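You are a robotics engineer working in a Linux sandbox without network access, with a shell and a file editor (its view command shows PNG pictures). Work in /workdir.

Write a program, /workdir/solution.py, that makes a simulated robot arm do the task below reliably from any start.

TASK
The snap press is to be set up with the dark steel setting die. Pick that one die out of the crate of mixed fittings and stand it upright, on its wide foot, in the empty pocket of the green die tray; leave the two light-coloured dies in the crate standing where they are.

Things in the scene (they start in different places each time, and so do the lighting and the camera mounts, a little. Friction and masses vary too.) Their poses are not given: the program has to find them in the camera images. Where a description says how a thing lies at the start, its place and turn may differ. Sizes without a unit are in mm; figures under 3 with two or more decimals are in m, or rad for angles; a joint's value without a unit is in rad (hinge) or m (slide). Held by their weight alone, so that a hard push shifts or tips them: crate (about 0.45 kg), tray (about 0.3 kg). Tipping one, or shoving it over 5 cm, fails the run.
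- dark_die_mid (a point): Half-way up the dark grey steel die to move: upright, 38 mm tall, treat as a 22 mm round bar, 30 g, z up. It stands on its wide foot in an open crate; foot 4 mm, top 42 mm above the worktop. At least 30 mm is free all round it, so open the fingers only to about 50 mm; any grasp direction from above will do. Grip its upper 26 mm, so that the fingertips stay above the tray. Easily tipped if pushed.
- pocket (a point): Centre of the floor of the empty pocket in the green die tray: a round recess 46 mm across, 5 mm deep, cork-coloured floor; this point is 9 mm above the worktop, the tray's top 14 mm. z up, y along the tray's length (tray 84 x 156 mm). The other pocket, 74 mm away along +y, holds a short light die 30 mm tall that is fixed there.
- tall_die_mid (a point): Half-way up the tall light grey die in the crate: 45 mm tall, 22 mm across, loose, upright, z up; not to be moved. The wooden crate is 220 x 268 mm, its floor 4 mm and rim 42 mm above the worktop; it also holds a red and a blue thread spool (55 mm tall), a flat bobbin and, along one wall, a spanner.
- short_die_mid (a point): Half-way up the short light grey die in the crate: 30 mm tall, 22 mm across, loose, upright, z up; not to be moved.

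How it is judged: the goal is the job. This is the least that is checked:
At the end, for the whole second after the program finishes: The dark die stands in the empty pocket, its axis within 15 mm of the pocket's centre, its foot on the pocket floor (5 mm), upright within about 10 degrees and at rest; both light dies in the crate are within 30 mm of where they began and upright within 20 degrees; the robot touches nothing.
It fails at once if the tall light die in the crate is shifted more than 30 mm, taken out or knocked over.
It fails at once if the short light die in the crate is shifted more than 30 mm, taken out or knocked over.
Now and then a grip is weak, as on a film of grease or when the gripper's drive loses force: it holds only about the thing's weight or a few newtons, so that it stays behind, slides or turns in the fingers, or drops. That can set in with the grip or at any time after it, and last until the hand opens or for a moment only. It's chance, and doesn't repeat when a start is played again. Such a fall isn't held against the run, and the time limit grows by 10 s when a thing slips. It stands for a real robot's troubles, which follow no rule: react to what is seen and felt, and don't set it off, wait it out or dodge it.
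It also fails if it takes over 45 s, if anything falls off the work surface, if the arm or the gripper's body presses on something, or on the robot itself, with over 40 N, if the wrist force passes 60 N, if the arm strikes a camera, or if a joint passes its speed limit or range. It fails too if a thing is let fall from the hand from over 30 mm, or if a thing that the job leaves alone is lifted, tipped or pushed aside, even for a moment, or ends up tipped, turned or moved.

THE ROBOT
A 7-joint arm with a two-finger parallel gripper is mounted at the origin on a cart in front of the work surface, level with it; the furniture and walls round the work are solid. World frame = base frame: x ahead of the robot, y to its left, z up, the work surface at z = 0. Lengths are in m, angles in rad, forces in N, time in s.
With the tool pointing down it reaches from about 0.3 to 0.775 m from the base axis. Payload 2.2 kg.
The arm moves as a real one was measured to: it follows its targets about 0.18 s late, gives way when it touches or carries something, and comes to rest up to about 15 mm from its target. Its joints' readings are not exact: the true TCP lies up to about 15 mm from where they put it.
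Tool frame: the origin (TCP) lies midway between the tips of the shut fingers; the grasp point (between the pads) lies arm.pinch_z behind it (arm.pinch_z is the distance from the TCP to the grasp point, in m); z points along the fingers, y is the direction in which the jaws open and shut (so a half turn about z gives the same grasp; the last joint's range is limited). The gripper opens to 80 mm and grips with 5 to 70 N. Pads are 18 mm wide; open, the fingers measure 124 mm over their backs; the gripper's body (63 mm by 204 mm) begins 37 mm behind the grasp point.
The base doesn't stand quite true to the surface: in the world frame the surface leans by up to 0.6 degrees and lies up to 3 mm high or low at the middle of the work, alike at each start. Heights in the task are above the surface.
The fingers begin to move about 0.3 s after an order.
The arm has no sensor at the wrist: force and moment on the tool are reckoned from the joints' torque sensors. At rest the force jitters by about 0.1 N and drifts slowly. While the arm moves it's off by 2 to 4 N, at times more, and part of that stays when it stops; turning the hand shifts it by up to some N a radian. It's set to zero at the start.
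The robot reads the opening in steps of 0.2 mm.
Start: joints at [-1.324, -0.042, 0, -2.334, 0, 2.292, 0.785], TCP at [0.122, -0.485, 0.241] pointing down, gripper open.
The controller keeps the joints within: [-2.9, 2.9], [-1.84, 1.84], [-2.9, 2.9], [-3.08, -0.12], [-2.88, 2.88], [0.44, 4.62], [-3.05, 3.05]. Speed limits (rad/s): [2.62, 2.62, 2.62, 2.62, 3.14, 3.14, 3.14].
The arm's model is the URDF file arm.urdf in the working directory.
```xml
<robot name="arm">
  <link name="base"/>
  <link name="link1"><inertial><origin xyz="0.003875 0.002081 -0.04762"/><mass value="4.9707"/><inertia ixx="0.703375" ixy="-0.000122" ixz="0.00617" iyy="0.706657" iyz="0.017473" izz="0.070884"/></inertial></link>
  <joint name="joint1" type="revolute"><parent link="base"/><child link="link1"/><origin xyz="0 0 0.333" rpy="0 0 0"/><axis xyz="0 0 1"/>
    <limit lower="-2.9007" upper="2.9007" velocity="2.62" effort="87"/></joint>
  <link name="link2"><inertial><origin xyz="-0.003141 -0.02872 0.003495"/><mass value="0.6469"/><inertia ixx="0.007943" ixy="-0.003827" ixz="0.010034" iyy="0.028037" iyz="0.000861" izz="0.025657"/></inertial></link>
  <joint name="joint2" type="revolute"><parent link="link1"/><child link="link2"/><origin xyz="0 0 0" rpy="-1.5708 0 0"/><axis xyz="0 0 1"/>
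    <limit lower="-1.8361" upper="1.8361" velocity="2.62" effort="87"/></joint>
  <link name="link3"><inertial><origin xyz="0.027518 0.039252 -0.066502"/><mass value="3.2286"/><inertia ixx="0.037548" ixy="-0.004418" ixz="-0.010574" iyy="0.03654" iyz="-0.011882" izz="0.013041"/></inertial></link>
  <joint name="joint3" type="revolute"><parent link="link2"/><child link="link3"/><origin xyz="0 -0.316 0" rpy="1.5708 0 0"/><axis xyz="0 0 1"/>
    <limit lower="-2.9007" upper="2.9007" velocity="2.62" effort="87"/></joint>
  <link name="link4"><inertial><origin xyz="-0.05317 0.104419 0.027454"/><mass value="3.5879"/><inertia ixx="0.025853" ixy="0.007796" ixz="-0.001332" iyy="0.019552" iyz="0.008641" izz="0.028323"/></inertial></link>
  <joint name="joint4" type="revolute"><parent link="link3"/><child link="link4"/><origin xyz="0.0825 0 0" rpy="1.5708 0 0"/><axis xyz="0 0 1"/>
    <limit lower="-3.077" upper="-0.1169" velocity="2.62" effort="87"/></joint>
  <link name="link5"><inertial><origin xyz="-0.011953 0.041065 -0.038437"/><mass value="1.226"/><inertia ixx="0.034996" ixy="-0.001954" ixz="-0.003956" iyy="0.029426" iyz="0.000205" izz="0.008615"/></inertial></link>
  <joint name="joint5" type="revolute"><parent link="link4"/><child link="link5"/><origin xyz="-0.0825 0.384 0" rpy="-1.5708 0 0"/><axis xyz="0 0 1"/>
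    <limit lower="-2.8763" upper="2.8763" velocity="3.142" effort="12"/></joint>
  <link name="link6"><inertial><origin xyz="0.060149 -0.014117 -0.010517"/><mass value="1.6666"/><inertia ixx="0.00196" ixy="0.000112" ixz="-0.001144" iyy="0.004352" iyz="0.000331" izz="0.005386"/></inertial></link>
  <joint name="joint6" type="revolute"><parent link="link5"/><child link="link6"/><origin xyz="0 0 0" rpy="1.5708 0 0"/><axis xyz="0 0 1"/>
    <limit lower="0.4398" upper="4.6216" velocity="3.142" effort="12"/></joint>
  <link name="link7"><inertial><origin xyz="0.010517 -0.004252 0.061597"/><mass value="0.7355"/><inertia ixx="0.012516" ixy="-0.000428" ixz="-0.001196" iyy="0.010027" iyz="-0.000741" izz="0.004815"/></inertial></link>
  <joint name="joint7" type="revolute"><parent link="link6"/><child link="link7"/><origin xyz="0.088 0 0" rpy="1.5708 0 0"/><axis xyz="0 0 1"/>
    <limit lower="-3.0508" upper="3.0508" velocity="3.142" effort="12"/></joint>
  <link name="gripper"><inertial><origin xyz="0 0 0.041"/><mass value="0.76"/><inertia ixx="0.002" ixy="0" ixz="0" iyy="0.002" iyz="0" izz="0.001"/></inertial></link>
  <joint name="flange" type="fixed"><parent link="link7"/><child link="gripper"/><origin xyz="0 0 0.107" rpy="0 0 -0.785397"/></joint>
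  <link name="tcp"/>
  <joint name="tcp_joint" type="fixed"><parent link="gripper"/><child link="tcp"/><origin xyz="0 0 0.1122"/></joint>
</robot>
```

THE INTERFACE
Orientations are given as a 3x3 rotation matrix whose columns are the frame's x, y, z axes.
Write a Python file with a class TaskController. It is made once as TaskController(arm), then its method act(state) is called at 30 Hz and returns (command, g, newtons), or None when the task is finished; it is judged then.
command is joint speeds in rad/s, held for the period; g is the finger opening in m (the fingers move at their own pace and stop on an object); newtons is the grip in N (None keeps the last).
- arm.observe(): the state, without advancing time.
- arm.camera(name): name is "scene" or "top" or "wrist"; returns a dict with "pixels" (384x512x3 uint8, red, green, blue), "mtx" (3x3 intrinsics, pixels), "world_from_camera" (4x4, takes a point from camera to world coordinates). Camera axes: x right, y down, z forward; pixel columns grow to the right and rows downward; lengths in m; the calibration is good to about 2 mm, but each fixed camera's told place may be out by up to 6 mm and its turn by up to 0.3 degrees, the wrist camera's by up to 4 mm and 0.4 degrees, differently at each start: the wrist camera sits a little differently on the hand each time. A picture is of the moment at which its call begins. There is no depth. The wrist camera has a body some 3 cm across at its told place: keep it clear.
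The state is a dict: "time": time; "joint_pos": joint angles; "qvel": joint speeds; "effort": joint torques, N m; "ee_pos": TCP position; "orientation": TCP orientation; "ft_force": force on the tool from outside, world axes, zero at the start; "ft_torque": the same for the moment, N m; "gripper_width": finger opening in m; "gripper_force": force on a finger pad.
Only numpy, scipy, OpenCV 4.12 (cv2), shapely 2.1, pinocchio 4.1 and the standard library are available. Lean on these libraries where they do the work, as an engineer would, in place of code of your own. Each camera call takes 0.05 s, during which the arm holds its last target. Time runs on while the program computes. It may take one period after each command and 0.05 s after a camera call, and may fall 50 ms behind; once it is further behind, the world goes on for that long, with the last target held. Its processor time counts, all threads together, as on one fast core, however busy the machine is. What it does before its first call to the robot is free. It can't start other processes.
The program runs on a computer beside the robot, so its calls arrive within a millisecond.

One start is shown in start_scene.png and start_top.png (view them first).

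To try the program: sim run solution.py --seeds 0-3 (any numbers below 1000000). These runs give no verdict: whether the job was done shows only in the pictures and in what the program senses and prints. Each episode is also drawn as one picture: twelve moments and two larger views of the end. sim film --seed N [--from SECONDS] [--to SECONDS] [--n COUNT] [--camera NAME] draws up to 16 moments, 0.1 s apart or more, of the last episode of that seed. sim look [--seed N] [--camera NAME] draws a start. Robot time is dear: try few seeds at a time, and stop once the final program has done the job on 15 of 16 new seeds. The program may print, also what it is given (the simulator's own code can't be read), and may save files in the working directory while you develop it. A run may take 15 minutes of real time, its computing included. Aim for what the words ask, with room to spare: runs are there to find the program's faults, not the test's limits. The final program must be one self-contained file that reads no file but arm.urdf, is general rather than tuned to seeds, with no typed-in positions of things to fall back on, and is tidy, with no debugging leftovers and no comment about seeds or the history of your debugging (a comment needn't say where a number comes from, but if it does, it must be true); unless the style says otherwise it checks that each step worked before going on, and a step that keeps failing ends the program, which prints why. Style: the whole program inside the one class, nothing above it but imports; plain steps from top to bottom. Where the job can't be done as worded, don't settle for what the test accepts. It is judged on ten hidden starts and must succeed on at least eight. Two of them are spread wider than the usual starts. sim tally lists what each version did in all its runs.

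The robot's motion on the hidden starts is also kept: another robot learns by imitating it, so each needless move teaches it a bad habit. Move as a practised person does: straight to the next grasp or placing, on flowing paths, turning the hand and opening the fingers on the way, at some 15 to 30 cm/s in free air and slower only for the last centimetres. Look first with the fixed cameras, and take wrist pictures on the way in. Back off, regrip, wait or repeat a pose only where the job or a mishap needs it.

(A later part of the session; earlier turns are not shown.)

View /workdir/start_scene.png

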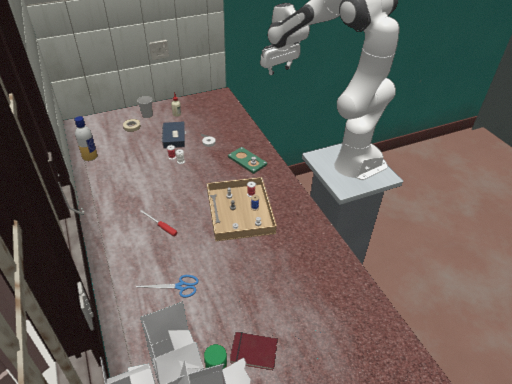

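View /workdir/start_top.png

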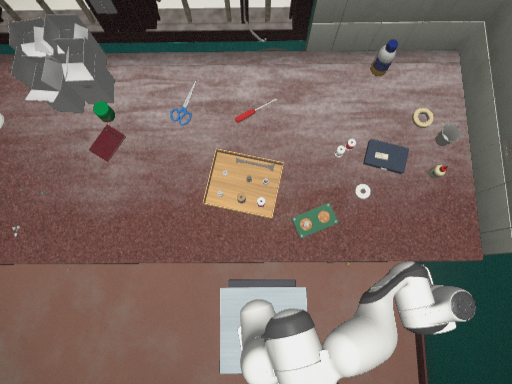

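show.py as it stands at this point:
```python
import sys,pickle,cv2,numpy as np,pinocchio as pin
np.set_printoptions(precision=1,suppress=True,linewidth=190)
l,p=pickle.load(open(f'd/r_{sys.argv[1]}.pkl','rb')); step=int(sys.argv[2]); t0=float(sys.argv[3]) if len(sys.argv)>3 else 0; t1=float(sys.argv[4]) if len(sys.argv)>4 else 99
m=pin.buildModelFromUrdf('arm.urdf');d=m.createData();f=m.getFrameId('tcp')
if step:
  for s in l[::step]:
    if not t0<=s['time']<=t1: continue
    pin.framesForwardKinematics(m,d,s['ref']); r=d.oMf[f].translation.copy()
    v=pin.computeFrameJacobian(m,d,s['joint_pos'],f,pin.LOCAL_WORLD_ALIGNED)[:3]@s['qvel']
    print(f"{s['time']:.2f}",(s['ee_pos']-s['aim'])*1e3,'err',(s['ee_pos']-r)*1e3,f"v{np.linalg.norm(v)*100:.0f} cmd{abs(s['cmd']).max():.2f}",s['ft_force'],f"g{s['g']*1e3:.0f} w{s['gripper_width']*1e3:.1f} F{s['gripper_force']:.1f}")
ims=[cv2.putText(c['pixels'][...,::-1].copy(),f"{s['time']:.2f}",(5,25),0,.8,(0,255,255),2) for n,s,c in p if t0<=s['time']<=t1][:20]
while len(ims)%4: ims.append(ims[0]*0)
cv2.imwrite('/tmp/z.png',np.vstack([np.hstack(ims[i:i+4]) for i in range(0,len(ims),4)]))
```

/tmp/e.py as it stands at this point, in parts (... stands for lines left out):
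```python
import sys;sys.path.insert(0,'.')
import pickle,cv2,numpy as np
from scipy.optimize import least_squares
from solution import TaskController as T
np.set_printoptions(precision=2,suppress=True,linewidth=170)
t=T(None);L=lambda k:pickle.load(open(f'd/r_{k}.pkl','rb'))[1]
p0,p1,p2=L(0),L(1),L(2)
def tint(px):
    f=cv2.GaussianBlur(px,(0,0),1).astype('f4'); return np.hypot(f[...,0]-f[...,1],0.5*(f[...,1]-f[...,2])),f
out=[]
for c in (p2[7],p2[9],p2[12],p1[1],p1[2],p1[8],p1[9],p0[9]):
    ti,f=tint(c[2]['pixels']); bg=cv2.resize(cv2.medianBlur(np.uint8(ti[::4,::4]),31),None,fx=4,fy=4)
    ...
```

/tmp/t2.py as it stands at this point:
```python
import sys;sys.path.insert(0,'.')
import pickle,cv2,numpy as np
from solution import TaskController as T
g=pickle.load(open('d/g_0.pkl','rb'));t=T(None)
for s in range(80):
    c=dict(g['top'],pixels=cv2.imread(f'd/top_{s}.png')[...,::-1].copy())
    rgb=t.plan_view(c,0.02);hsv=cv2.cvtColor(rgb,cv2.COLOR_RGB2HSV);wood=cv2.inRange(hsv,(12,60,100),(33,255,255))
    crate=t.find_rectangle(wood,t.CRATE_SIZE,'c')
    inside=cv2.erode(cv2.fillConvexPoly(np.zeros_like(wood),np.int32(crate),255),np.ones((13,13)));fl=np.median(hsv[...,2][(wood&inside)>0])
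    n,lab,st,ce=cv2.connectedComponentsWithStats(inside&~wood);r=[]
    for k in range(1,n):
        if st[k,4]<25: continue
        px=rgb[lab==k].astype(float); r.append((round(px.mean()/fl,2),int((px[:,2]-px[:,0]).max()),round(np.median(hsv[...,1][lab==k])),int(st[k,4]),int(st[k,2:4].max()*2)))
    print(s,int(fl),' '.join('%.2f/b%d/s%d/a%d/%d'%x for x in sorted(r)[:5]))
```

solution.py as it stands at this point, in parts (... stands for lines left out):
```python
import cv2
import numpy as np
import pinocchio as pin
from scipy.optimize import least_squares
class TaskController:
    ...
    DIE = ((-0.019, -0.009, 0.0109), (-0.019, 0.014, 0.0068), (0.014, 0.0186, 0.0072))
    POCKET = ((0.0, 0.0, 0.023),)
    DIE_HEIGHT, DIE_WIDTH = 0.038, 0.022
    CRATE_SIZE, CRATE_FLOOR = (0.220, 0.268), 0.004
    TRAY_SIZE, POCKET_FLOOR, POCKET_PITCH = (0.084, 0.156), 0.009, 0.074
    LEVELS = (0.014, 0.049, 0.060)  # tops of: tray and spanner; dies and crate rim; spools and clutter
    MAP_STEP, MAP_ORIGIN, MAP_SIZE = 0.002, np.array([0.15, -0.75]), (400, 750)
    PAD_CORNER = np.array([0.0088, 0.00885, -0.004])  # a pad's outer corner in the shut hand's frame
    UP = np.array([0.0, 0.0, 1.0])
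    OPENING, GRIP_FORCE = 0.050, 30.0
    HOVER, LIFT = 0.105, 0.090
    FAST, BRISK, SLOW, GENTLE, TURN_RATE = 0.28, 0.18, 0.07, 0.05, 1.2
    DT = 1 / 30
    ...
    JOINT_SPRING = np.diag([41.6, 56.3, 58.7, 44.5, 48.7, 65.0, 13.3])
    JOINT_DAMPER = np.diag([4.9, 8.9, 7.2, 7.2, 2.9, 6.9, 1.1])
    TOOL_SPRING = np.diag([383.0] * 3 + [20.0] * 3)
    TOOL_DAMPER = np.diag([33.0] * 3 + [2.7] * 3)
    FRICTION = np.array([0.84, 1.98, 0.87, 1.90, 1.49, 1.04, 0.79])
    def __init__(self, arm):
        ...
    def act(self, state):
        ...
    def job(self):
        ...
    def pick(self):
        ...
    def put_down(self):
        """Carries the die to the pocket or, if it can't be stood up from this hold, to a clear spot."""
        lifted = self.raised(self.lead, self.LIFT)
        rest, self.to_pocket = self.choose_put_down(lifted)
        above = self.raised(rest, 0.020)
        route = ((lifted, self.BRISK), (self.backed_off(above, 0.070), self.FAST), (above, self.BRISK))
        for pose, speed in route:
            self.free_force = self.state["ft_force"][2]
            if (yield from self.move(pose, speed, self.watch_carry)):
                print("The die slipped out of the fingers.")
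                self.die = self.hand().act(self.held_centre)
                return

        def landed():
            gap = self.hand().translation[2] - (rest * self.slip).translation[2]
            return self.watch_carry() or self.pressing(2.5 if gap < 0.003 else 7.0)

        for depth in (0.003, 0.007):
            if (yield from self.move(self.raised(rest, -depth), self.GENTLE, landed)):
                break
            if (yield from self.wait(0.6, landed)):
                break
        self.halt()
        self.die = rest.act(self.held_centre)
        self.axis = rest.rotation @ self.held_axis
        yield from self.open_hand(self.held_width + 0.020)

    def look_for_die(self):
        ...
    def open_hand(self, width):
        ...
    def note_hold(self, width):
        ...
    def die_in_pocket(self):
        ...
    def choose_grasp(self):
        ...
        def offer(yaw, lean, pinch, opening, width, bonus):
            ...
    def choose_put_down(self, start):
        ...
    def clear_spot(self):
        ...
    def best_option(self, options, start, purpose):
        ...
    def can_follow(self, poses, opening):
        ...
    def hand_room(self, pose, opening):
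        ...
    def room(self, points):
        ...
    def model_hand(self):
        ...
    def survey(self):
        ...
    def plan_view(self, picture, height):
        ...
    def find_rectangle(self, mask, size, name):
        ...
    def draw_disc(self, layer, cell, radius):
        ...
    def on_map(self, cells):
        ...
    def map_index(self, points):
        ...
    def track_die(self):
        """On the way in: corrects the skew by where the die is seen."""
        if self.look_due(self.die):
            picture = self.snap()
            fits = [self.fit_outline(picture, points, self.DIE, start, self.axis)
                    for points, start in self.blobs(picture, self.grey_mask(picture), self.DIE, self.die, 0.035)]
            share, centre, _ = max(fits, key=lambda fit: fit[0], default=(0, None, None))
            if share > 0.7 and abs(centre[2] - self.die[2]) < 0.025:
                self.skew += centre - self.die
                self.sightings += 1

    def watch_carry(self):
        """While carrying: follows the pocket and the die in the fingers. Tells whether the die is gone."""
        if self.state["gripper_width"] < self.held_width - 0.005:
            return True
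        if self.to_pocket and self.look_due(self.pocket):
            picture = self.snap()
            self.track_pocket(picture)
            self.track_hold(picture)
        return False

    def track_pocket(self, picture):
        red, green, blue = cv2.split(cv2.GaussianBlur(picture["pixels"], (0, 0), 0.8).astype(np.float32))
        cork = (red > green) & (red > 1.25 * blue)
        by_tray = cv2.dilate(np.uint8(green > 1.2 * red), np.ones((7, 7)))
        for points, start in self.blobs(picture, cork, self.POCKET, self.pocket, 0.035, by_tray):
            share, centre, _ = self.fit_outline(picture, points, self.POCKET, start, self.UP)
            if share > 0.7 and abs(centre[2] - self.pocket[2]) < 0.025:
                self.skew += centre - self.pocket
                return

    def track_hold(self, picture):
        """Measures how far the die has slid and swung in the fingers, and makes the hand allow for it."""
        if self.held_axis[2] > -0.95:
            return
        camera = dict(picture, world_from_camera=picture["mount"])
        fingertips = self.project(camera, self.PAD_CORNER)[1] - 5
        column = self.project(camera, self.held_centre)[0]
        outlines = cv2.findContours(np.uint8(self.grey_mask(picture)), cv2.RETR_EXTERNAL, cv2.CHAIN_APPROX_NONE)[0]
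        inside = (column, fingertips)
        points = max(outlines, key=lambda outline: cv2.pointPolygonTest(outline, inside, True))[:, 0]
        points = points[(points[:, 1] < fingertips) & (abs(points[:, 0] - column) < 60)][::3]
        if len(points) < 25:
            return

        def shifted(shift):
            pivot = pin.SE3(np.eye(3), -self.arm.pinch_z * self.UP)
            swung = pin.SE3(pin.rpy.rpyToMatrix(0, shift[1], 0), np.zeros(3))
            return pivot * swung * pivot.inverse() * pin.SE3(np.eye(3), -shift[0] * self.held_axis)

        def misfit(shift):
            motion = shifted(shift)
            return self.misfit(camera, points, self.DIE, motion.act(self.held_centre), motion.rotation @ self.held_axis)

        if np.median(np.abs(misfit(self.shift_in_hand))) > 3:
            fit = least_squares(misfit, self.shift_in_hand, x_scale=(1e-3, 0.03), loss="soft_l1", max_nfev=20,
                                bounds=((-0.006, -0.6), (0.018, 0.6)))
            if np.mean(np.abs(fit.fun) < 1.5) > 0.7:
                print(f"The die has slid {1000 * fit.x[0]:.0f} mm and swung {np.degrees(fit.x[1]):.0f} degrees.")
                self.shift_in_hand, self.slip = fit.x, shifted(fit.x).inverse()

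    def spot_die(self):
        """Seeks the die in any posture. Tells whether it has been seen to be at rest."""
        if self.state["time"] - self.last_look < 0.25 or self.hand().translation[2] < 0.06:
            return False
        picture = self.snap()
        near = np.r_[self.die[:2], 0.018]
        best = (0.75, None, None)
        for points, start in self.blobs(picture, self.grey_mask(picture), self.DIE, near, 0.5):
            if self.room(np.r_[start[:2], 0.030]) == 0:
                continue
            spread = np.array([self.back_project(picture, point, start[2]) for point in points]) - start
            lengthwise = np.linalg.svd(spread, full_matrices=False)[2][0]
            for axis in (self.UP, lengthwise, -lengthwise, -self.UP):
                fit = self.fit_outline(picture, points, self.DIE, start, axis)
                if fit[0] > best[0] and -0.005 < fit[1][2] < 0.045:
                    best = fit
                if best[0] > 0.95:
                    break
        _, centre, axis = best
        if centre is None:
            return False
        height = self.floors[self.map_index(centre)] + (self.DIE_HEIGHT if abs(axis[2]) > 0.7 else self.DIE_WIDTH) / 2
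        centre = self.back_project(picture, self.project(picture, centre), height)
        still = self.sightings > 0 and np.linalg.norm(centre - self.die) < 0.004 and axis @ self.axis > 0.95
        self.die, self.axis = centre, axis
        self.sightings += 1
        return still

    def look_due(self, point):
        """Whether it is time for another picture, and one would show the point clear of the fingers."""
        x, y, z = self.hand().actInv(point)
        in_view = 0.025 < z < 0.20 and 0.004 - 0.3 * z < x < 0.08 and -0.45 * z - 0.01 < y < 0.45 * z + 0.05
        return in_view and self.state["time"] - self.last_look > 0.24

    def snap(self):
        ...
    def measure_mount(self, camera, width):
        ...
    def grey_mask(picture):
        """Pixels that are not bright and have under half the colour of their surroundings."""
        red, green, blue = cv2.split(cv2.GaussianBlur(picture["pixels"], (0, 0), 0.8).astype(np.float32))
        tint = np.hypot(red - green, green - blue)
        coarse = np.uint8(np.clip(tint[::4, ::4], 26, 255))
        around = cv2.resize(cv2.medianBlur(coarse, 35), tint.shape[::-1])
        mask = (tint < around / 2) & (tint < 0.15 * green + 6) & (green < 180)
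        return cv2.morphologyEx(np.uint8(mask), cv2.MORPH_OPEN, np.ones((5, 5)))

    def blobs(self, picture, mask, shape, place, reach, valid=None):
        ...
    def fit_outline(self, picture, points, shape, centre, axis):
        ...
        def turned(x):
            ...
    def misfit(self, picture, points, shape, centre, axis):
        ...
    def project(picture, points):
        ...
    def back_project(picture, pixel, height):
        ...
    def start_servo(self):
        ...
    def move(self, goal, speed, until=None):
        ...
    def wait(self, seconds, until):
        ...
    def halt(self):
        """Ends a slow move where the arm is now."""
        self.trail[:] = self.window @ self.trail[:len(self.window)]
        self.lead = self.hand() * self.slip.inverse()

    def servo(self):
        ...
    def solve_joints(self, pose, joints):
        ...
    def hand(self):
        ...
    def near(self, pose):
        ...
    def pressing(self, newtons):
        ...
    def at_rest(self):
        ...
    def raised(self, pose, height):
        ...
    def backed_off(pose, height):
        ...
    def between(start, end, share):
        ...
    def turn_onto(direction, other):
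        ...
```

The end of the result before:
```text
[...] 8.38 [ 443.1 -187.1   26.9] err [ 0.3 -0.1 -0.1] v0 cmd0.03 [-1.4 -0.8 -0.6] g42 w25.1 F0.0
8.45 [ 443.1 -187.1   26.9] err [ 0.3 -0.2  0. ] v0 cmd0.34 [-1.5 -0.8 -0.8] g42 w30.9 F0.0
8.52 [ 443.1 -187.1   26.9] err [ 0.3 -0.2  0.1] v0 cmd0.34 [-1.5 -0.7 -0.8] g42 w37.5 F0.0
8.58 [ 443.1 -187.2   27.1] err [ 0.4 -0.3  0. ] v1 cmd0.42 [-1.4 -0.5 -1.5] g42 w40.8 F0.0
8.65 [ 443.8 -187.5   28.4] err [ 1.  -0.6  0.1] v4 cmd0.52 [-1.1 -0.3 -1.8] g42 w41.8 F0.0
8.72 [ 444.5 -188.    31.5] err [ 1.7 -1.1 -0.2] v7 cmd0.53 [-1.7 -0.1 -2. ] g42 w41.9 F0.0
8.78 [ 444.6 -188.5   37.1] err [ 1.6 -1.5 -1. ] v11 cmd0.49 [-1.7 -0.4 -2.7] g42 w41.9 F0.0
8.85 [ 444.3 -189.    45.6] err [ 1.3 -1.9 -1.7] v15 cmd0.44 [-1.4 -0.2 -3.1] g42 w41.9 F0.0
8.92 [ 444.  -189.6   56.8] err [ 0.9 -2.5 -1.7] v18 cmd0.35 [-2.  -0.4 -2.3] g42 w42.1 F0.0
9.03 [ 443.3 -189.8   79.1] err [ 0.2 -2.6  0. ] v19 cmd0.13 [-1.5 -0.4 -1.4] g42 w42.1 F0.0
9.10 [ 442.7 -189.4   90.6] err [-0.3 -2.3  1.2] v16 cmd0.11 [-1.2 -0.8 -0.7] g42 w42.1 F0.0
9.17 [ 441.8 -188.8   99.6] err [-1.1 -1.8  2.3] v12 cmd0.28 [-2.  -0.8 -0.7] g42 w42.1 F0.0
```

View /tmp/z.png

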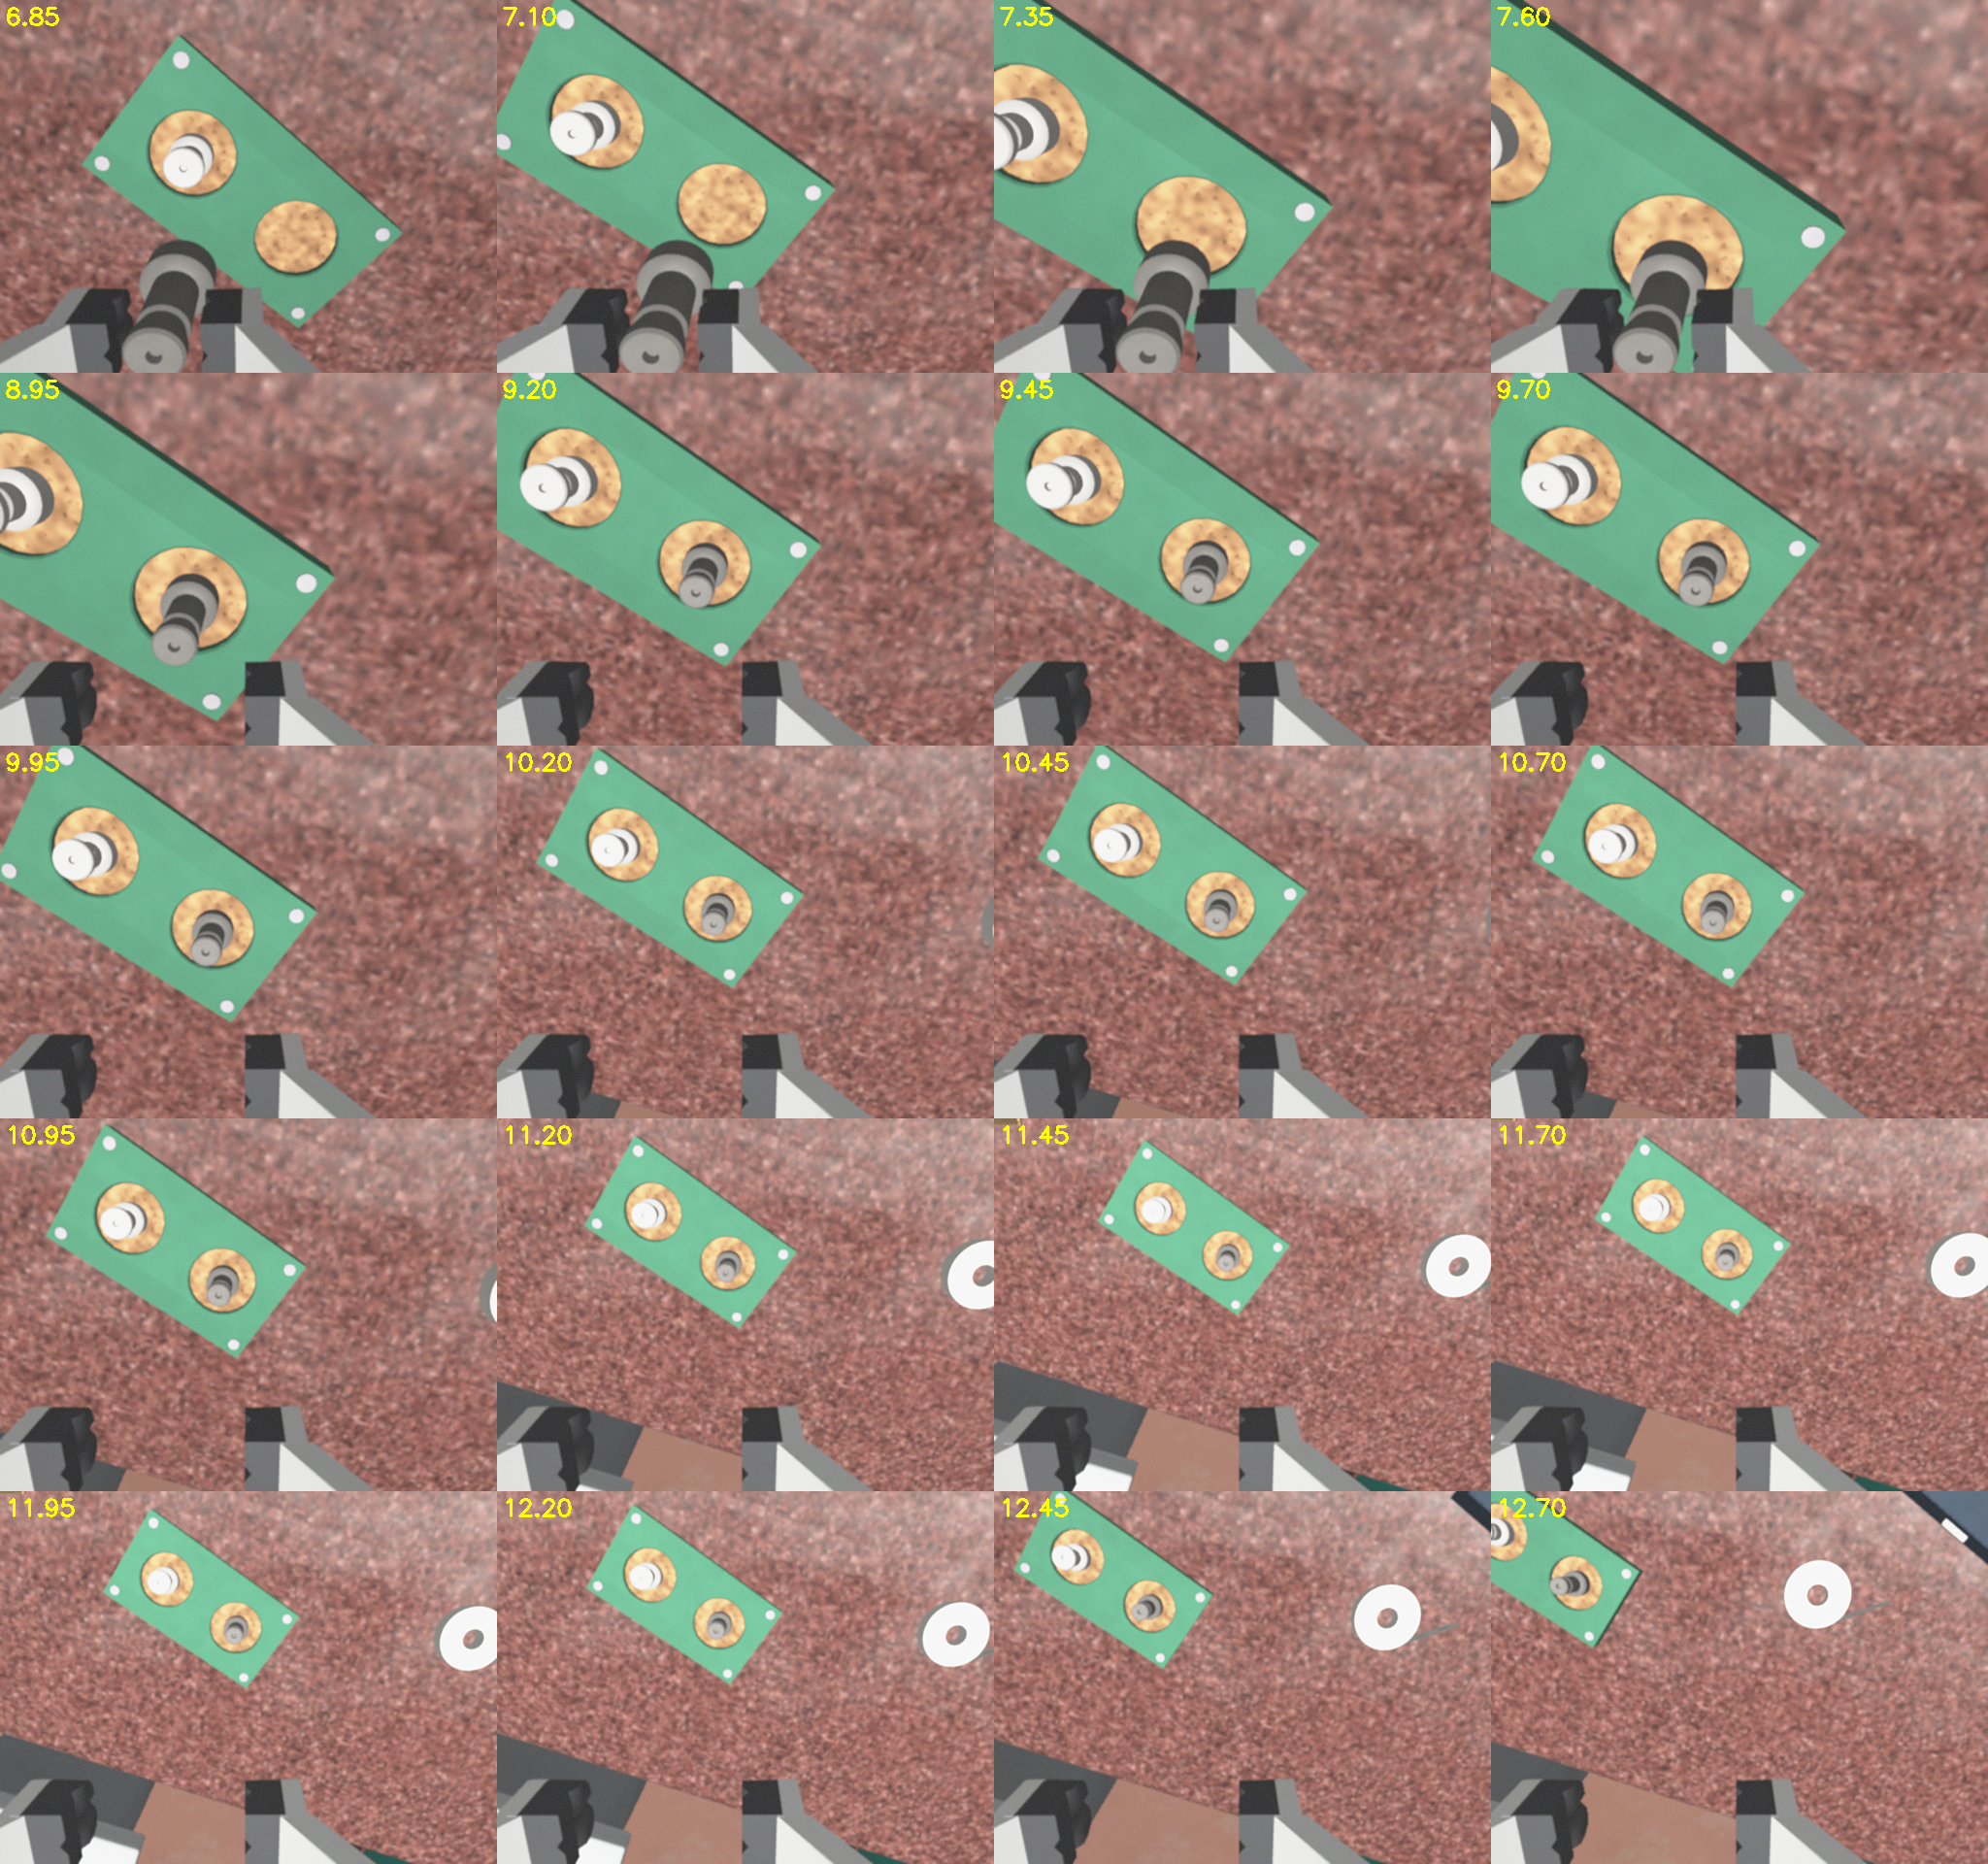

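```bash
cd /workdir; python show.py 5 4 3.4 7.2 | cut -c1-130; python show.py 5 0
```

View /tmp/z.png

```text
3.48 [553.2 246.8 111.7] err [-0.2  1.1  1.1] v18 cmd0.33 [5.5 2.2 0.3] g50 w49.9 F0.0
3.62 [563.9 251.6  95.3] err [0.5 2.6 1.7] v17 cmd0.21 [5.5 1.2 0.8] g50 w49.9 F0.0
3.80 [568.6 249.6  67.9] err [ 1.1  1.6 -1.5] v14 cmd0.21 [3.9 0.5 0.1] g50 w49.9 F0.0
3.98 [568.6 248.5  48.8] err [ 0.   1.4 -2.8] v8 cmd0.19 [4.5 0.6 0.2] g50 w49.9 F0.0
4.12 [567.7 248.2  39.9] err [-0.5  1.  -0.9] v6 cmd0.07 [4.2 0.1 1. ] g50 w49.9 F0.0
4.25 [567.4 248.   31.3] err [-0.3  0.6 -0.1] v6 cmd0.09 [ 4.8 -0.2  0.4] g0 w49.9 F0.0
4.38 [566.9 248.   25. ] err [-0.3  0.4 -0.7] v3 cmd0.18 [ 4.1 -0.3 -0.2] g0 w49.9 F0.0
4.52 [566.7 247.7  23.5] err [-0.4  0.  -0.8] v1 cmd0.02 [4.4 0.3 0.5] g0 w49.9 F0.0
4.65 [566.8 247.6  23.7] err [-0.2 -0.1 -0.5] v0 cmd0.01 [4.2 0.5 0.3] g0 w40.8 F0.0
4.78 [566.8 247.6  23.7] err [-0.2 -0.1 -0.5] v0 cmd0.01 [4.2 0.4 0.2] g0 w27.6 F0.0
4.92 [566.9 247.6  23.7] err [-0.2 -0.1 -0.5] v0 cmd0.34 [ 4.5  0.6 -0.1] g0 w21.7 F30.0
5.05 [567.3 247.7  24.7] err [ 0.2  0.  -0.1] v3 cmd0.34 [ 4.   0.6 -1. ] g0 w21.7 F30.0
5.18 [569.8 248.3  32.4] err [2.7 0.6 0.5] v9 cmd0.38 [ 4.5  0.7 -1.2] g0 w21.7 F30.0
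5.32 [570.6 247.3  49.5] err [ 3.2 -0.4 -0.6] v17 cmd0.32 [ 4.4  0.1 -1.4] g0 w22.3 F2.1
5.45 [570.3 246.3  74. ] err [ 2.9 -1.5  0.3] v19 cmd0.37 [ 4.7  0.  -0.9] g0 w21.7 F30.0
5.58 [568.3 244.5  98.3] err [ 1.8 -1.1  1.9] v17 cmd0.96 [ 4.9  1.6 -0.7] g0 w21.7 F30.0
5.72 [563.4 231.8 113.9] err [1.7 0.7 3.1] v19 cmd0.77 [4.7 2.8 1. ] g0 w21.7 F30.0
5.85 [552.3 202.5 116.9] err [0.9 1.4 2.1] v28 cmd0.55 [4.7 0.7 0.2] g0 w21.7 F30.0
5.98 [539.2 165.9 114.9] err [ 0.1 -0.1 -0.4] v30 cmd0.52 [ 4.4  0.5 -0.9] g0 w21.7 F30.0
6.12 [525.7 129.7 114. ] err [-1.  -0.9 -1.7] v28 cmd0.44 [ 3.7  0.1 -1.2] g0 w21.7 F30.0
6.25 [512.5  94.8 114.6] err [-1.7 -0.6 -1.5] v28 cmd0.46 [3.9 0.5 1. ] g0 w21.7 F30.0
6.38 [499.6  59.9 115.5] err [-2.2 -0.2 -1. ] v28 cmd0.48 [ 3.1 -0.4  0. ] g0 w21.7 F30.0
6.52 [487.2  24.5 116.4] err [-2.1 -0.4 -0.5] v28 cmd0.50 [3.2 0.3 0.6] g0 w21.7 F30.0
6.65 [475.  -10.7 117.1] err [-1.9 -0.4 -0.2] v28 cmd0.52 [ 3.5 -0.7 -0.4] g0 w21.7 F30.0
6.78 [462.7 -38.2 118.9] err [ 3.1 13.1 -0.1] v28 cmd1.25 [ 3.2 -0.   0.3] g0 w21.7 F30.0
6.97 [446.8 -83.4 119.5] err [-0.6  2.8  0.1] v25 cmd1.20 [ 3.5 -0.5 -1.5] g0 w21.7 F30.0
7.15 [ 434.1 -122.8  115.4] err [-2.2  0.2  0.8] v16 cmd1.16 [ 2.6 -2.4  0.1] g0 w21.7 F30.0
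```

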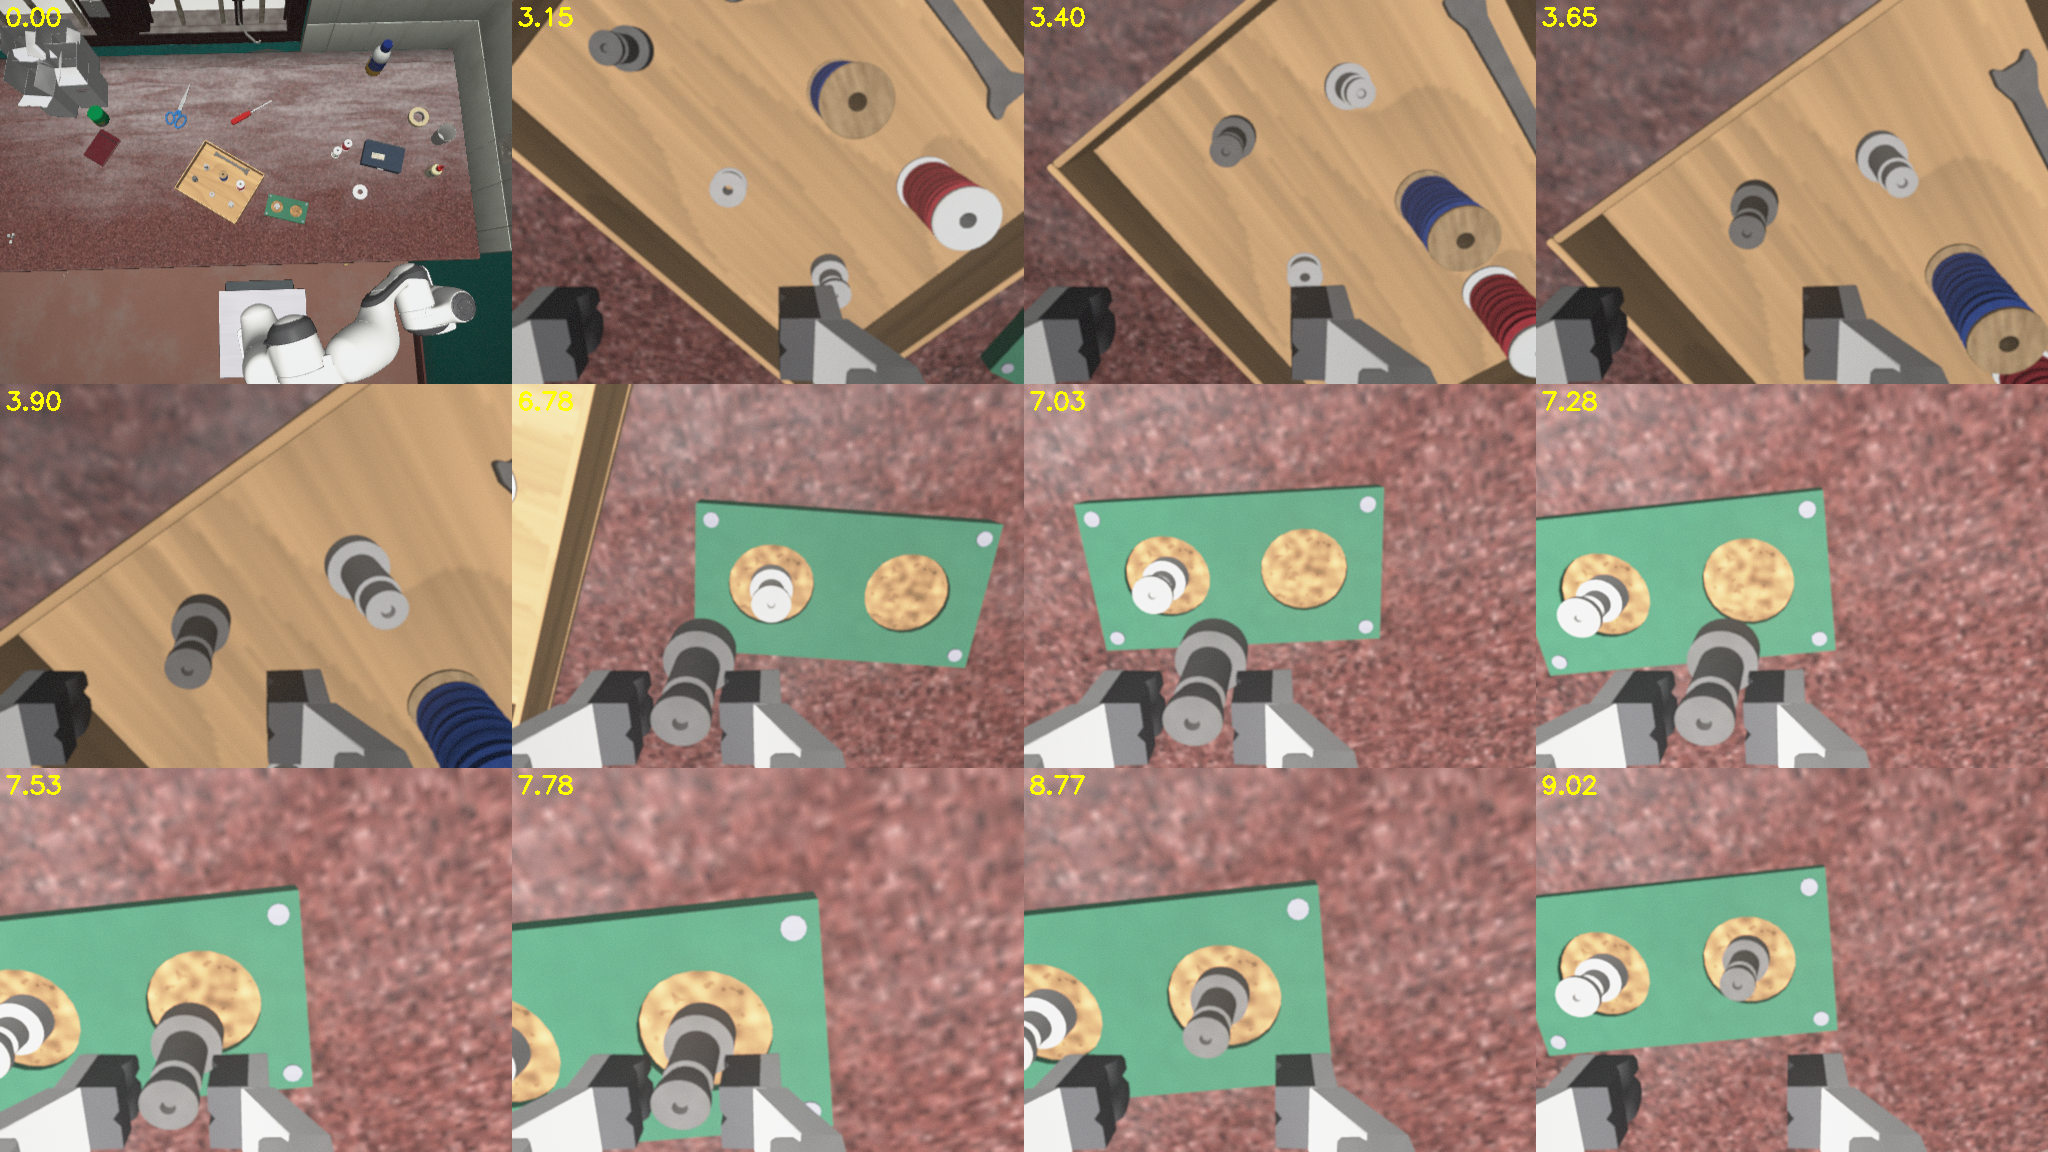

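```bash
cd /workdir; python - <<'E'
s=open('solution.py').read()
def R(a,b):
    global s
    assert s.count(a)==1,a
    s=s.replace(a,b)
a=s.index("        if np.median(np.abs(misfit(self.shift_in_hand)))"); b=s.index("    def spot_die")
s=s[:a]+'''        fit = least_squares(misfit, self.shift_in_hand, x_scale=(1e-3, 0.03), loss="soft_l1", xtol=1e-2, max_nfev=20,
                            bounds=((-0.006, -0.6), (0.018, 0.6)))
        #DBG
        if np.mean(np.abs(fit.fun) < 1.5) > 0.7 and np.any(np.abs(fit.x - self.shift_in_hand) > (0.003, 0.1)):
            print(f"The die has slid {1000 * fit.x[0]:.0f} mm and swung {np.degrees(fit.x[1]):.0f} degrees.")
            self.shift_in_hand, self.slip = fit.x, shifted(fit.x).inverse()

'''+s[b:]
R("(green < 180)","(green < 215)")
R('''        picture = self.snap()
        near =''','''        picture = self.snap()
        self.track_pocket(picture)
        near =''')
R("self.skew += centre - self.pocket\n","self.correct_skew(picture, centre - self.pocket)\n")
R("self.skew += centre - self.die\n","self.correct_skew(picture, centre - self.die)\n")
R('''    def look_due(''','''    def correct_skew(self, picture, offset):
        self.skew += offset
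        picture["world_from_camera"][:3, 3] -= offset

    def look_due(''')
R('''        self.trail[:] = self.window @ self.trail[:len(self.window)]
        self.lead = self.hand() * self.slip.inverse()''','''        self.trail[:] = self.state["joint_pos"]
        self.lead = self.hand() * self.slip.inverse()''')
open('/tmp/dbg.py','w').write(s.replace("#DBG","print('   hold',fit.x*[1e3,57.3],np.mean(np.abs(fit.fun) < 1.5).round(2),fit.nfev)"))
open('solution.py','w').write(s.replace("        #DBG\n",""))
E
cat > /tmp/g.py <<'E'
import sys;sys.path[:0]=['.','/tmp']
import pickle,cv2,numpy as np,time
from dbg import TaskController as T
np.set_printoptions(precision=1,suppress=True,linewidth=170)
class A:
    pinch_z=.0088
    def camera(s,n): return s.c
    def observe(s): return s.st
for k in map(int,sys.argv[1:]):
    L,P=pickle.load(open(f'd/r_{k}.pkl','rb')); a=A();t=T(a);_,a.st,a.c=P[0];t.state=a.st;t.start_servo();t.survey();print('run',k)
    t.look_due=lambda p:True;t.sightings=0
    for n,st,c in P[1:]:
        if n!='wrist': continue
        a.st,a.c,t.state=st,c,st; w=st['gripper_width'];t0=time.process_time()
        if w<0.025:
            if not hasattr(t,'held_centre'): t.state=[l for l in L if l['gripper_force']>18][0];t.note_hold(.022);t.to_pocket=True;t.state=st
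            t.watch_carry()
        elif not hasattr(t,'held_centre'): t.track_die();print(' die',t.sightings,t.skew*1e3)
        else:
            t.last_look=0;t.sightings=0;t.spot_die();print(' spot',t.sightings,(t.die-t.pocket)*1e3,t.axis,t.die_in_pocket(),round(time.process_time()-t0,3))
            if st['time']>12.8:break
E
python /tmp/g.py 1 2 3 4 5 6
```

```text
run 1
 die 1 [14.8 -5.9  0.6]
 die 2 [15.1 -9.1  4.6]
 die 3 [15.  -8.8  6.7]
 die 4 [14.3 -8.   7.1]
   hold [-0.8  0.3] 1.0 4
   hold [-1.2  1.1] 1.0 4
   hold [-0.8  1. ] 0.95 4
   hold [-1.3  0.6] 0.95 5
 spot 1 [ 1.9 -0.7 19. ] [0. 0. 1.] True 0.014
run 2
 die 1 [5.1 1.1 2.9]
 die 2 [ 6.2 -2.   8.2]
 die 3 [ 6.2 -3.3  8.9]
 die 4 [ 4.8 -2.6  8.3]
 die 5 [ 4.4 -2.1  9.3]
   hold [-0.8 -0.5] 1.0 6
 spot 0 [ 18.  561.7  14. ] [0. 0. 1.] False 0.007
 spot 1 [  6.7 201.9   2. ] [0. 1. 0.] False 0.028
 spot 1 [  7.1 206.3   2. ] [ 0.  1. -0.] False 0.045
 spot 1 [  7.1 207.    2. ] [0. 1. 0.] False 0.072
 spot 1 [  7.1 206.7   2. ] [0. 1. 0.] False 0.049
 spot 1 [  7.2 207.4   2. ] [0. 1. 0.] False 0.073
 spot 1 [  7.1 206.3   2. ] [0. 1. 0.] False 0.076
 spot 1 [  7.1 206.7   2. ] [0. 1. 0.] False 0.07
run 3
 die 1 [11.1 -3.2 10.6]
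 die 2 [12.3 -2.7 12.1]
 die 3 [11.5 -2.5  8.8]
 die 4 [10.6 -1.7  8.3]
   hold [-0.3  0.3] 1.0 4
   hold [-0.1 -0. ] 1.0 5
   hold [-0.1 -0.3] 1.0 4
   hold [ 0.2 -1. ] 1.0 4
 spot 1 [ 0.4 -0.5 19. ] [0. 0. 1.] True 0.073
 spot 1 [ 0.  -0.5 19. ] [0. 0. 1.] True 0.055
run 4
 die 1 [12.3  4.2  4.5]
 die 2 [12.9  1.5  8.3]
 die 3 [12.4  1.6  8.8]
 die 4 [11.6  1.9  8.6]
   hold [-3.   2.6] 1.0 7
   hold [-1.7  1.7] 0.83 4
   hold [-3.   2.3] 0.98 8
The die has slid -3 mm and swung 2 degrees.
   hold [-3.3  2.5] 0.98 4
   hold [-3.1  2. ] 0.95 3
 spot 0 [115.6 559.2  14. ] [0. 0. 1.] False 0.006
 spot 0 [115.6 559.2  14. ] [0. 0. 1.] False 0.006
run 5
 die 1 [15.2 -2.9  8.6]
 die 2 [16.7 -3.7 11.5]
 die 3 [15.9 -3.7  8.8]
 die 4 [14.9 -3.2  8.3]
   hold [2.3 1.7] 1.0 8
   hold [2.9 0.9] 1.0 8
   hold [3.1 1.3] 0.98 8
The die has slid 3 mm and swung 1 degrees.
   hold [2.2 1.1] 0.98 5
   hold [2.8 0.7] 0.88 6
 spot 1 [ 2.7 -0.1 19. ] [0. 0. 1.] True 0.037
 spot 1 [ 2.3  0.2 19. ] [0. 0. 1.] True 0.01
run 6
 die 1 [10.4  6.9  7.2]
 die 2 [11.3  6.2  7.7]
 die 3 [10.5  5.9  6.3]
 die 4 [10.   6.9  7.2]
   hold [-1.4  2.4] 1.0 5
   hold [-1.4  2.1] 1.0 5
   hold [-1.5  2. ] 1.0 4
   hold [-1.1  1.3] 1.0 4
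 spot 1 [ 1.  -0.4 19. ] [0. 0. 1.] True 0.071
 spot 1 [ 0.8 -0.4 19. ] [0. 0. 1.] True 0.025
 spot 1 [ 0.6 -0.3 19. ] [0. 0. 1.] True 0.009
 spot 1 [ 0.8 -0.3 19. ] [0. 0. 1.] True 0.009
 spot 1 [ 0.4 -0.3 19. ] [0. 0. 1.] True 0.008
 spot 1 [ 0.6 -0.3 19. ] [0. 0. 1.] True 0.01
 spot 1 [ 0.5 -0.4 19. ] [0. 0. 1.] True 0.009
 spot 1 [ 0.6 -0.3 19. ] [0. 0. 1.] True 0.01
 spot 1 [ 0.6 -0.2 19. ] [0. 0. 1.] True 0.014
 spot 1 [ 0.7 -0.3 19. ] [0. 0. 1.] True 0.016
 spot 1 [ 0.6 -0.2 19. ] [0. 0. 1.] True 0.009
 spot 1 [ 0.6 -0.4 19. ] [0. 0. 1.] True 0.01
 spot 1 [ 0.6 -0.2 19. ] [0. 0. 1.] True 0.01
 spot 1 [ 0.5 -0.2 19. ] [0. 0. 1.] True 0.009
 spot 1 [ 0.6 -0.5 19. ] [0. 0. 1.] True 0.01
 spot 1 [ 0.6 -0.8 19. ] [0. 0. 1.] True 0.009
 spot 1 [ 0.4 -0.5 19. ] [0. 0. 1.] True 0.008
```

```bash
cd /workdir; python - <<'E'
s=open('solution.py').read()
def R(a,b):
    global s
    assert s.count(a)==1,a
    s=s.replace(a,b)
R('''        if np.mean(np.abs(fit.fun) < 1.5) > 0.7 and np.any(np.abs(fit.x - self.shift_in_hand) > (0.003, 0.1)):''',
'''        slid, swung = fit.x - self.shift_in_hand
        if np.mean(np.abs(fit.fun) < 1.5) > 0.7 and (slid > 0.003 or abs(swung) > 0.1):''')
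a=s.index("        near = np.r_[self.die[:2], 0.018]"); b=s.index("        height = self.floors")
s=s[:a]+'''        near = np.r_[self.die[:2], 0.018]
        blobs = self.blobs(picture, self.grey_mask(picture), self.DIE, near, 0.5)
        best, centre, axis = 0.75, None, None
        for points, start in sorted(blobs, key=lambda blob: np.linalg.norm(blob[1] - near)):
            spread = np.array([self.back_project(picture, point, start[2]) for point in points]) - start
            lengthwise = np.linalg.svd(spread, full_matrices=False)[2][0]
            for posture in (self.UP, lengthwise, -lengthwise, -self.UP):
                if best > 0.92 or self.room(np.r_[start[:2], 0.030]) == 0:
                    break
                share, place, direction = self.fit_outline(picture, points, self.DIE, start, posture)
                if share > best and -0.005 < place[2] < 0.045 and self.room(np.r_[place[:2], 0.030]) > 0.003:
                    best, centre, axis = share, place, direction
        if centre is None:
            return False
'''+s[b:]
open('solution.py','w').write(s)
E
cat > /tmp/h.py <<'E'
import sys;sys.path[:0]=['.']
import pickle,cv2,numpy as np,time,pinocchio as pin,collections
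from solution import TaskController as T
class A:
    pinch_z=.0088
    def camera(s,n): return s.c
    def observe(s): return s.st
g=pickle.load(open('d/g_0.pkl','rb'));r=np.random.default_rng(0);C=collections.Counter();cpu=[]
def go(t,pose):
    s=t.lead;q=t.trail[-1]
    for u in np.linspace(0,1,25): q,_=t.solve_joints(t.between(s,pose,u),q)
    t.trail[:]=q;t.lead=pose;t.state=dict(t.state,ee_pos=pose.translation,orientation=pose.rotation)
for s in range(80):
  for rep in range(4):
    a=A();t=T(a);a.c=dict(g['top'],pixels=cv2.imread(f'd/top_{s}.png')[...,::-1].copy());t.state=g['st'];t.start_servo();t.survey()
    G=t.choose_grasp()[0];go(t,t.raised(G,.1));go(t,G);t.note_hold(.022)
    if rep==0:
        C['normal room %d'%(t.hand_room(G,.05)*1e3)]+=1; t.choose_put_down(t.raised(G,.09))
    while 1:
        p=t.die+r.uniform(0,1)*(t.pocket-t.die)+r.normal(0,.025,3);h=r.uniform(0,6.28);ax=np.array([np.cos(h),np.sin(h),0]);p[2]=t.floors[t.map_index(p)]+.011
        if min(t.room(p+k*ax+[0,0,.004]) for k in(-.012,0,.012))>.0105: break
    go(t,pin.SE3(G.rotation,np.r_[p[:2],.15]));t.die,t.axis=p,ax
    if rep==3: t.axis=-t.UP;t.die[2]+=.008
    where=('inv ' if rep==3 else '')+{0:'table',4:'crate',9:'tray',14:'tray'}[round(t.floors[t.map_index(p)]*1e3)];n=0
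    try:
        while n<4:
            n+=1;t0=time.process_time();G,o,w=t.choose_grasp();cpu.append(time.process_time()-t0);go(t,t.backed_off(G,.1));go(t,G);t.note_hold(w);go(t,t.raised(G,.09))
            t0=time.process_time();P,ok=t.choose_put_down(t.lead);cpu.append(time.process_time()-t0);go(t,t.backed_off(P,.09));go(t,P)
            if ok:break
            t.die,t.axis=P.act(t.held_centre),P.rotation@t.held_axis;go(t,t.backed_off(P,.09))
        C[where,n]+=1
    except RuntimeError as e: C[where,n,str(e)]+=1
for k in sorted(C,key=str):print(k,C[k])
print(np.percentile(cpu,[50,90,100]))
E
python /tmp/h.py
```

```text
Traceback (most recent call last):
  File "/tmp/h.py", line 16, in <module>
    G=t.choose_grasp()[0];go(t,t.raised(G,.1));go(t,G);t.note_hold(.022)
      ~~~~~~~~~~~~~~^^
  File "/workdir/solution.py", line 198, in choose_grasp
    pose, opening, _, width = self.best_option(options, self.lead, "grasp the die")
                              ~~~~~~~~~~~~~~~~^^^^^^^^^^^^^^^^^^^^^^^^^^^^^^^^^^^^^
  File "/workdir/solution.py", line 239, in best_option
    raise RuntimeError(f"there is no room or reach to {purpose}")
RuntimeError: there is no room or reach to grasp the die
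```

```bash
cd /workdir; cat > /tmp/i.py <<'E'
exec(open('/tmp/h.py').read().split('for s in range(80)')[0])
np.set_printoptions(precision=3,suppress=True)
for s in range(80):
    a=A();t=T(a);a.c=dict(g['top'],pixels=cv2.imread(f'd/top_{s}.png')[...,::-1].copy());t.state=g['st'];t.start_servo();t.survey()
    try: G=t.choose_grasp()[0]; print(s,t.die[:2],np.hypot(*t.die[:2]).round(3),round(t.hand_room(G,.05),3),end=' | ')
    except RuntimeError:
        print('\nFAIL',s,t.die,np.hypot(*t.die[:2]),[round(t.hand_room(pin.SE3(pin.rpy.rpyToMatrix(np.pi,0,y),t.die+[0,0,.0012]),.05),3) for y in np.arange(0,3.2,.3)])
E
python /tmp/i.py
```

```text
0 [0.476 0.093] 0.485 0.006 | 1 [0.563 0.266] 0.623 0.013 | 2 [0.576 0.32 ] 0.66 0.013 | 3 [0.479 0.257] 0.544 0.01 | 4 [0.555 0.27 ] 0.617 0.01 | 5 [0.613 0.138] 0.629 0.01 | 6 [0.58  0.283] 0.645 0.01 | 7 [0.555 0.39 ] 0.679 0.012 | 
FAIL 8 [0.396 0.202 0.023] 0.44422309609682775 [np.float64(0.004), np.float64(0.004), np.float64(0.008), np.float64(0.0), np.float64(0.0), np.float64(0.0), np.float64(0.0), np.float64(0.0), np.float64(0.004), np.float64(0.013), np.float64(0.004)]
9 [0.604 0.237] 0.649 0.01 | 10 [0.593 0.243] 0.641 0.017 | 11 [0.484 0.195] 0.522 0.015 | 12 [0.429 0.128] 0.448 0.01 | 13 [0.576 0.315] 0.657 0.013 | 14 [0.481 0.085] 0.488 0.01 | 15 [0.518 0.271] 0.585 0.014 | 16 [0.539 0.334] 0.634 0.014 | 17 [0.622 0.202] 0.654 0.01 | 18 [0.496 0.174] 0.526 0.021 | 19 [0.576 0.339] 0.668 0.01 | 20 [0.483 0.205] 0.525 0.015 | 
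FAIL 21 [0.449 0.346 0.023] 0.5669595591948795 [np.float64(0.01), np.float64(0.002), np.float64(0.0), np.float64(0.0), np.float64(0.006), np.float64(0.007), np.float64(0.01), np.float64(0.007), np.float64(0.008), np.float64(0.009), np.float64(0.01)]

FAIL 22 [0.436 0.226 0.023] 0.49106801863816063 [np.float64(0.0), np.float64(0.0), np.float64(0.007), np.float64(0.006), np.float64(0.007), np.float64(0.006), np.float64(0.01), np.float64(0.006), np.float64(0.0), np.float64(0.0), np.float64(0.0)]
23 [0.605 0.265] 0.66 0.01 | 24 [0.55  0.103] 0.56 0.012 | 25 [0.602 0.054] 0.605 0.01 | 26 [0.464 0.089] 0.472 0.012 | 
FAIL 27 [0.437 0.279 0.023] 0.5183525954370465 [np.float64(0.01), np.float64(0.01), np.float64(0.014), np.float64(0.012), np.float64(0.01), np.float64(0.008), np.float64(0.0), np.float64(0.0), np.float64(0.0), np.float64(0.006), np.float64(0.007)]

FAIL 28 [0.43  0.388 0.023] 0.5793384157813116 [np.float64(0.004), np.float64(0.004), np.float64(0.008), np.float64(0.018), np.float64(0.016), np.float64(0.012), np.float64(0.01), np.float64(0.01), np.float64(0.01), np.float64(0.01), np.float64(0.004)]
29 [0.498 0.124] 0.514 0.01 | 30 [0.6   0.368] 0.704 0.006 | 31 [0.584 0.03 ] 0.585 0.01 | 32 [0.566 0.285] 0.634 0.004 | 33 [0.513 0.197] 0.55 0.01 | 34 [0.517 0.388] 0.647 0.01 | 35 [0.574 0.169] 0.598 0.01 | 36 [0.414 0.157] 0.442 0.012 | 37 [0.488 0.024] 0.489 0.012 | 38 [0.455 0.213] 0.502 0.01 | 
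FAIL 39 [0.458 0.325 0.023] 0.5614379496429062 [np.float64(0.007), np.float64(0.006), np.float64(0.006), np.float64(0.009), np.float64(0.013), np.float64(0.013), np.float64(0.012), np.float64(0.012), np.float64(0.01), np.float64(0.01), np.float64(0.009)]
40 [0.582 0.138] 0.598 0.021 | 41 [0.479 0.29 ] 0.56 0.015 | 42 [0.581 0.156] 0.602 0.01 | 43 [0.534 0.096] 0.543 0.017 | 44 [0.602 0.181] 0.628 0.016 | 45 [0.497 0.02 ] 0.497 0.013 | 46 [0.603 0.044] 0.605 0.01 | 47 [0.466 0.042] 0.468 0.01 | 48 [0.48  0.097] 0.489 0.013 | 49 [0.458 0.124] 0.474 0.01 | 50 [0.677 0.025] 0.677 0.01 | 51 [0.599 0.379] 0.708 0.01 | 52 [0.517 0.122] 0.531 0.012 | 53 [0.418 0.131] 0.438 0.01 | 54 [0.621 0.174] 0.645 0.01 | 55 [0.546 0.317] 0.632 0.01 | 56 [0.443 0.038] 0.444 0.01 | 57 [0.47  0.208] 0.514 0.015 | 58 [0.542 0.41 ] 0.679 0.008 | 59 [0.523 0.221] 0.568 0.007 | 60 [0.591 0.041] 0.592 0.01 | 61 [0.438 0.167] 0.469 0.01 | 62 [0.556 0.267] 0.617 0.01 | 63 [0.495 0.272] 0.565 0.01 | 
FAIL 64 [0.435 0.236 0.023] 0.49508142252258625 [np.float64(0.0), np.float64(0.0), np.float64(0.006), np.float64(0.01), np.float64(0.011), np.float64(0.011), np.float64(0.01), np.float64(0.003), np.float64(0.003), np.float64(0.0), np.float64(0.0)]
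65 [0.612 0.081] 0.618 0.01 | 
FAIL 66 [0.378 0.315 0.023] 0.4918999401389548 [np.float64(0.01), np.float64(0.012), np.float64(0.012), np.float64(0.013), np.float64(0.018), np.float64(0.012), np.float64(0.01), np.float64(0.008), np.float64(0.008), np.float64(0.008), np.float64(0.01)]
67 [0.499 0.221] 0.546 0.017 | 68 [0.477 0.144] 0.498 0.006 | 69 [0.563 0.14 ] 0.581 0.017 | 70 [0.489 0.242] 0.545 0.008 | 71 [0.452 0.125] 0.469 0.008 | 72 [0.455 0.192] 0.494 0.01 | 73 [0.475 0.162] 0.502 0.007 | 74 [0.669 0.143] 0.684 0.014 | 75 [0.527 0.066] 0.532 0.015 | 76 [0.508 0.243] 0.563 0.012 | 77 [0.516 0.25 ] 0.573 0.017 | 78 [0.558 0.157] 0.579 0.007 | 79 [0.6   0.213] 0.637 0.014 |
```

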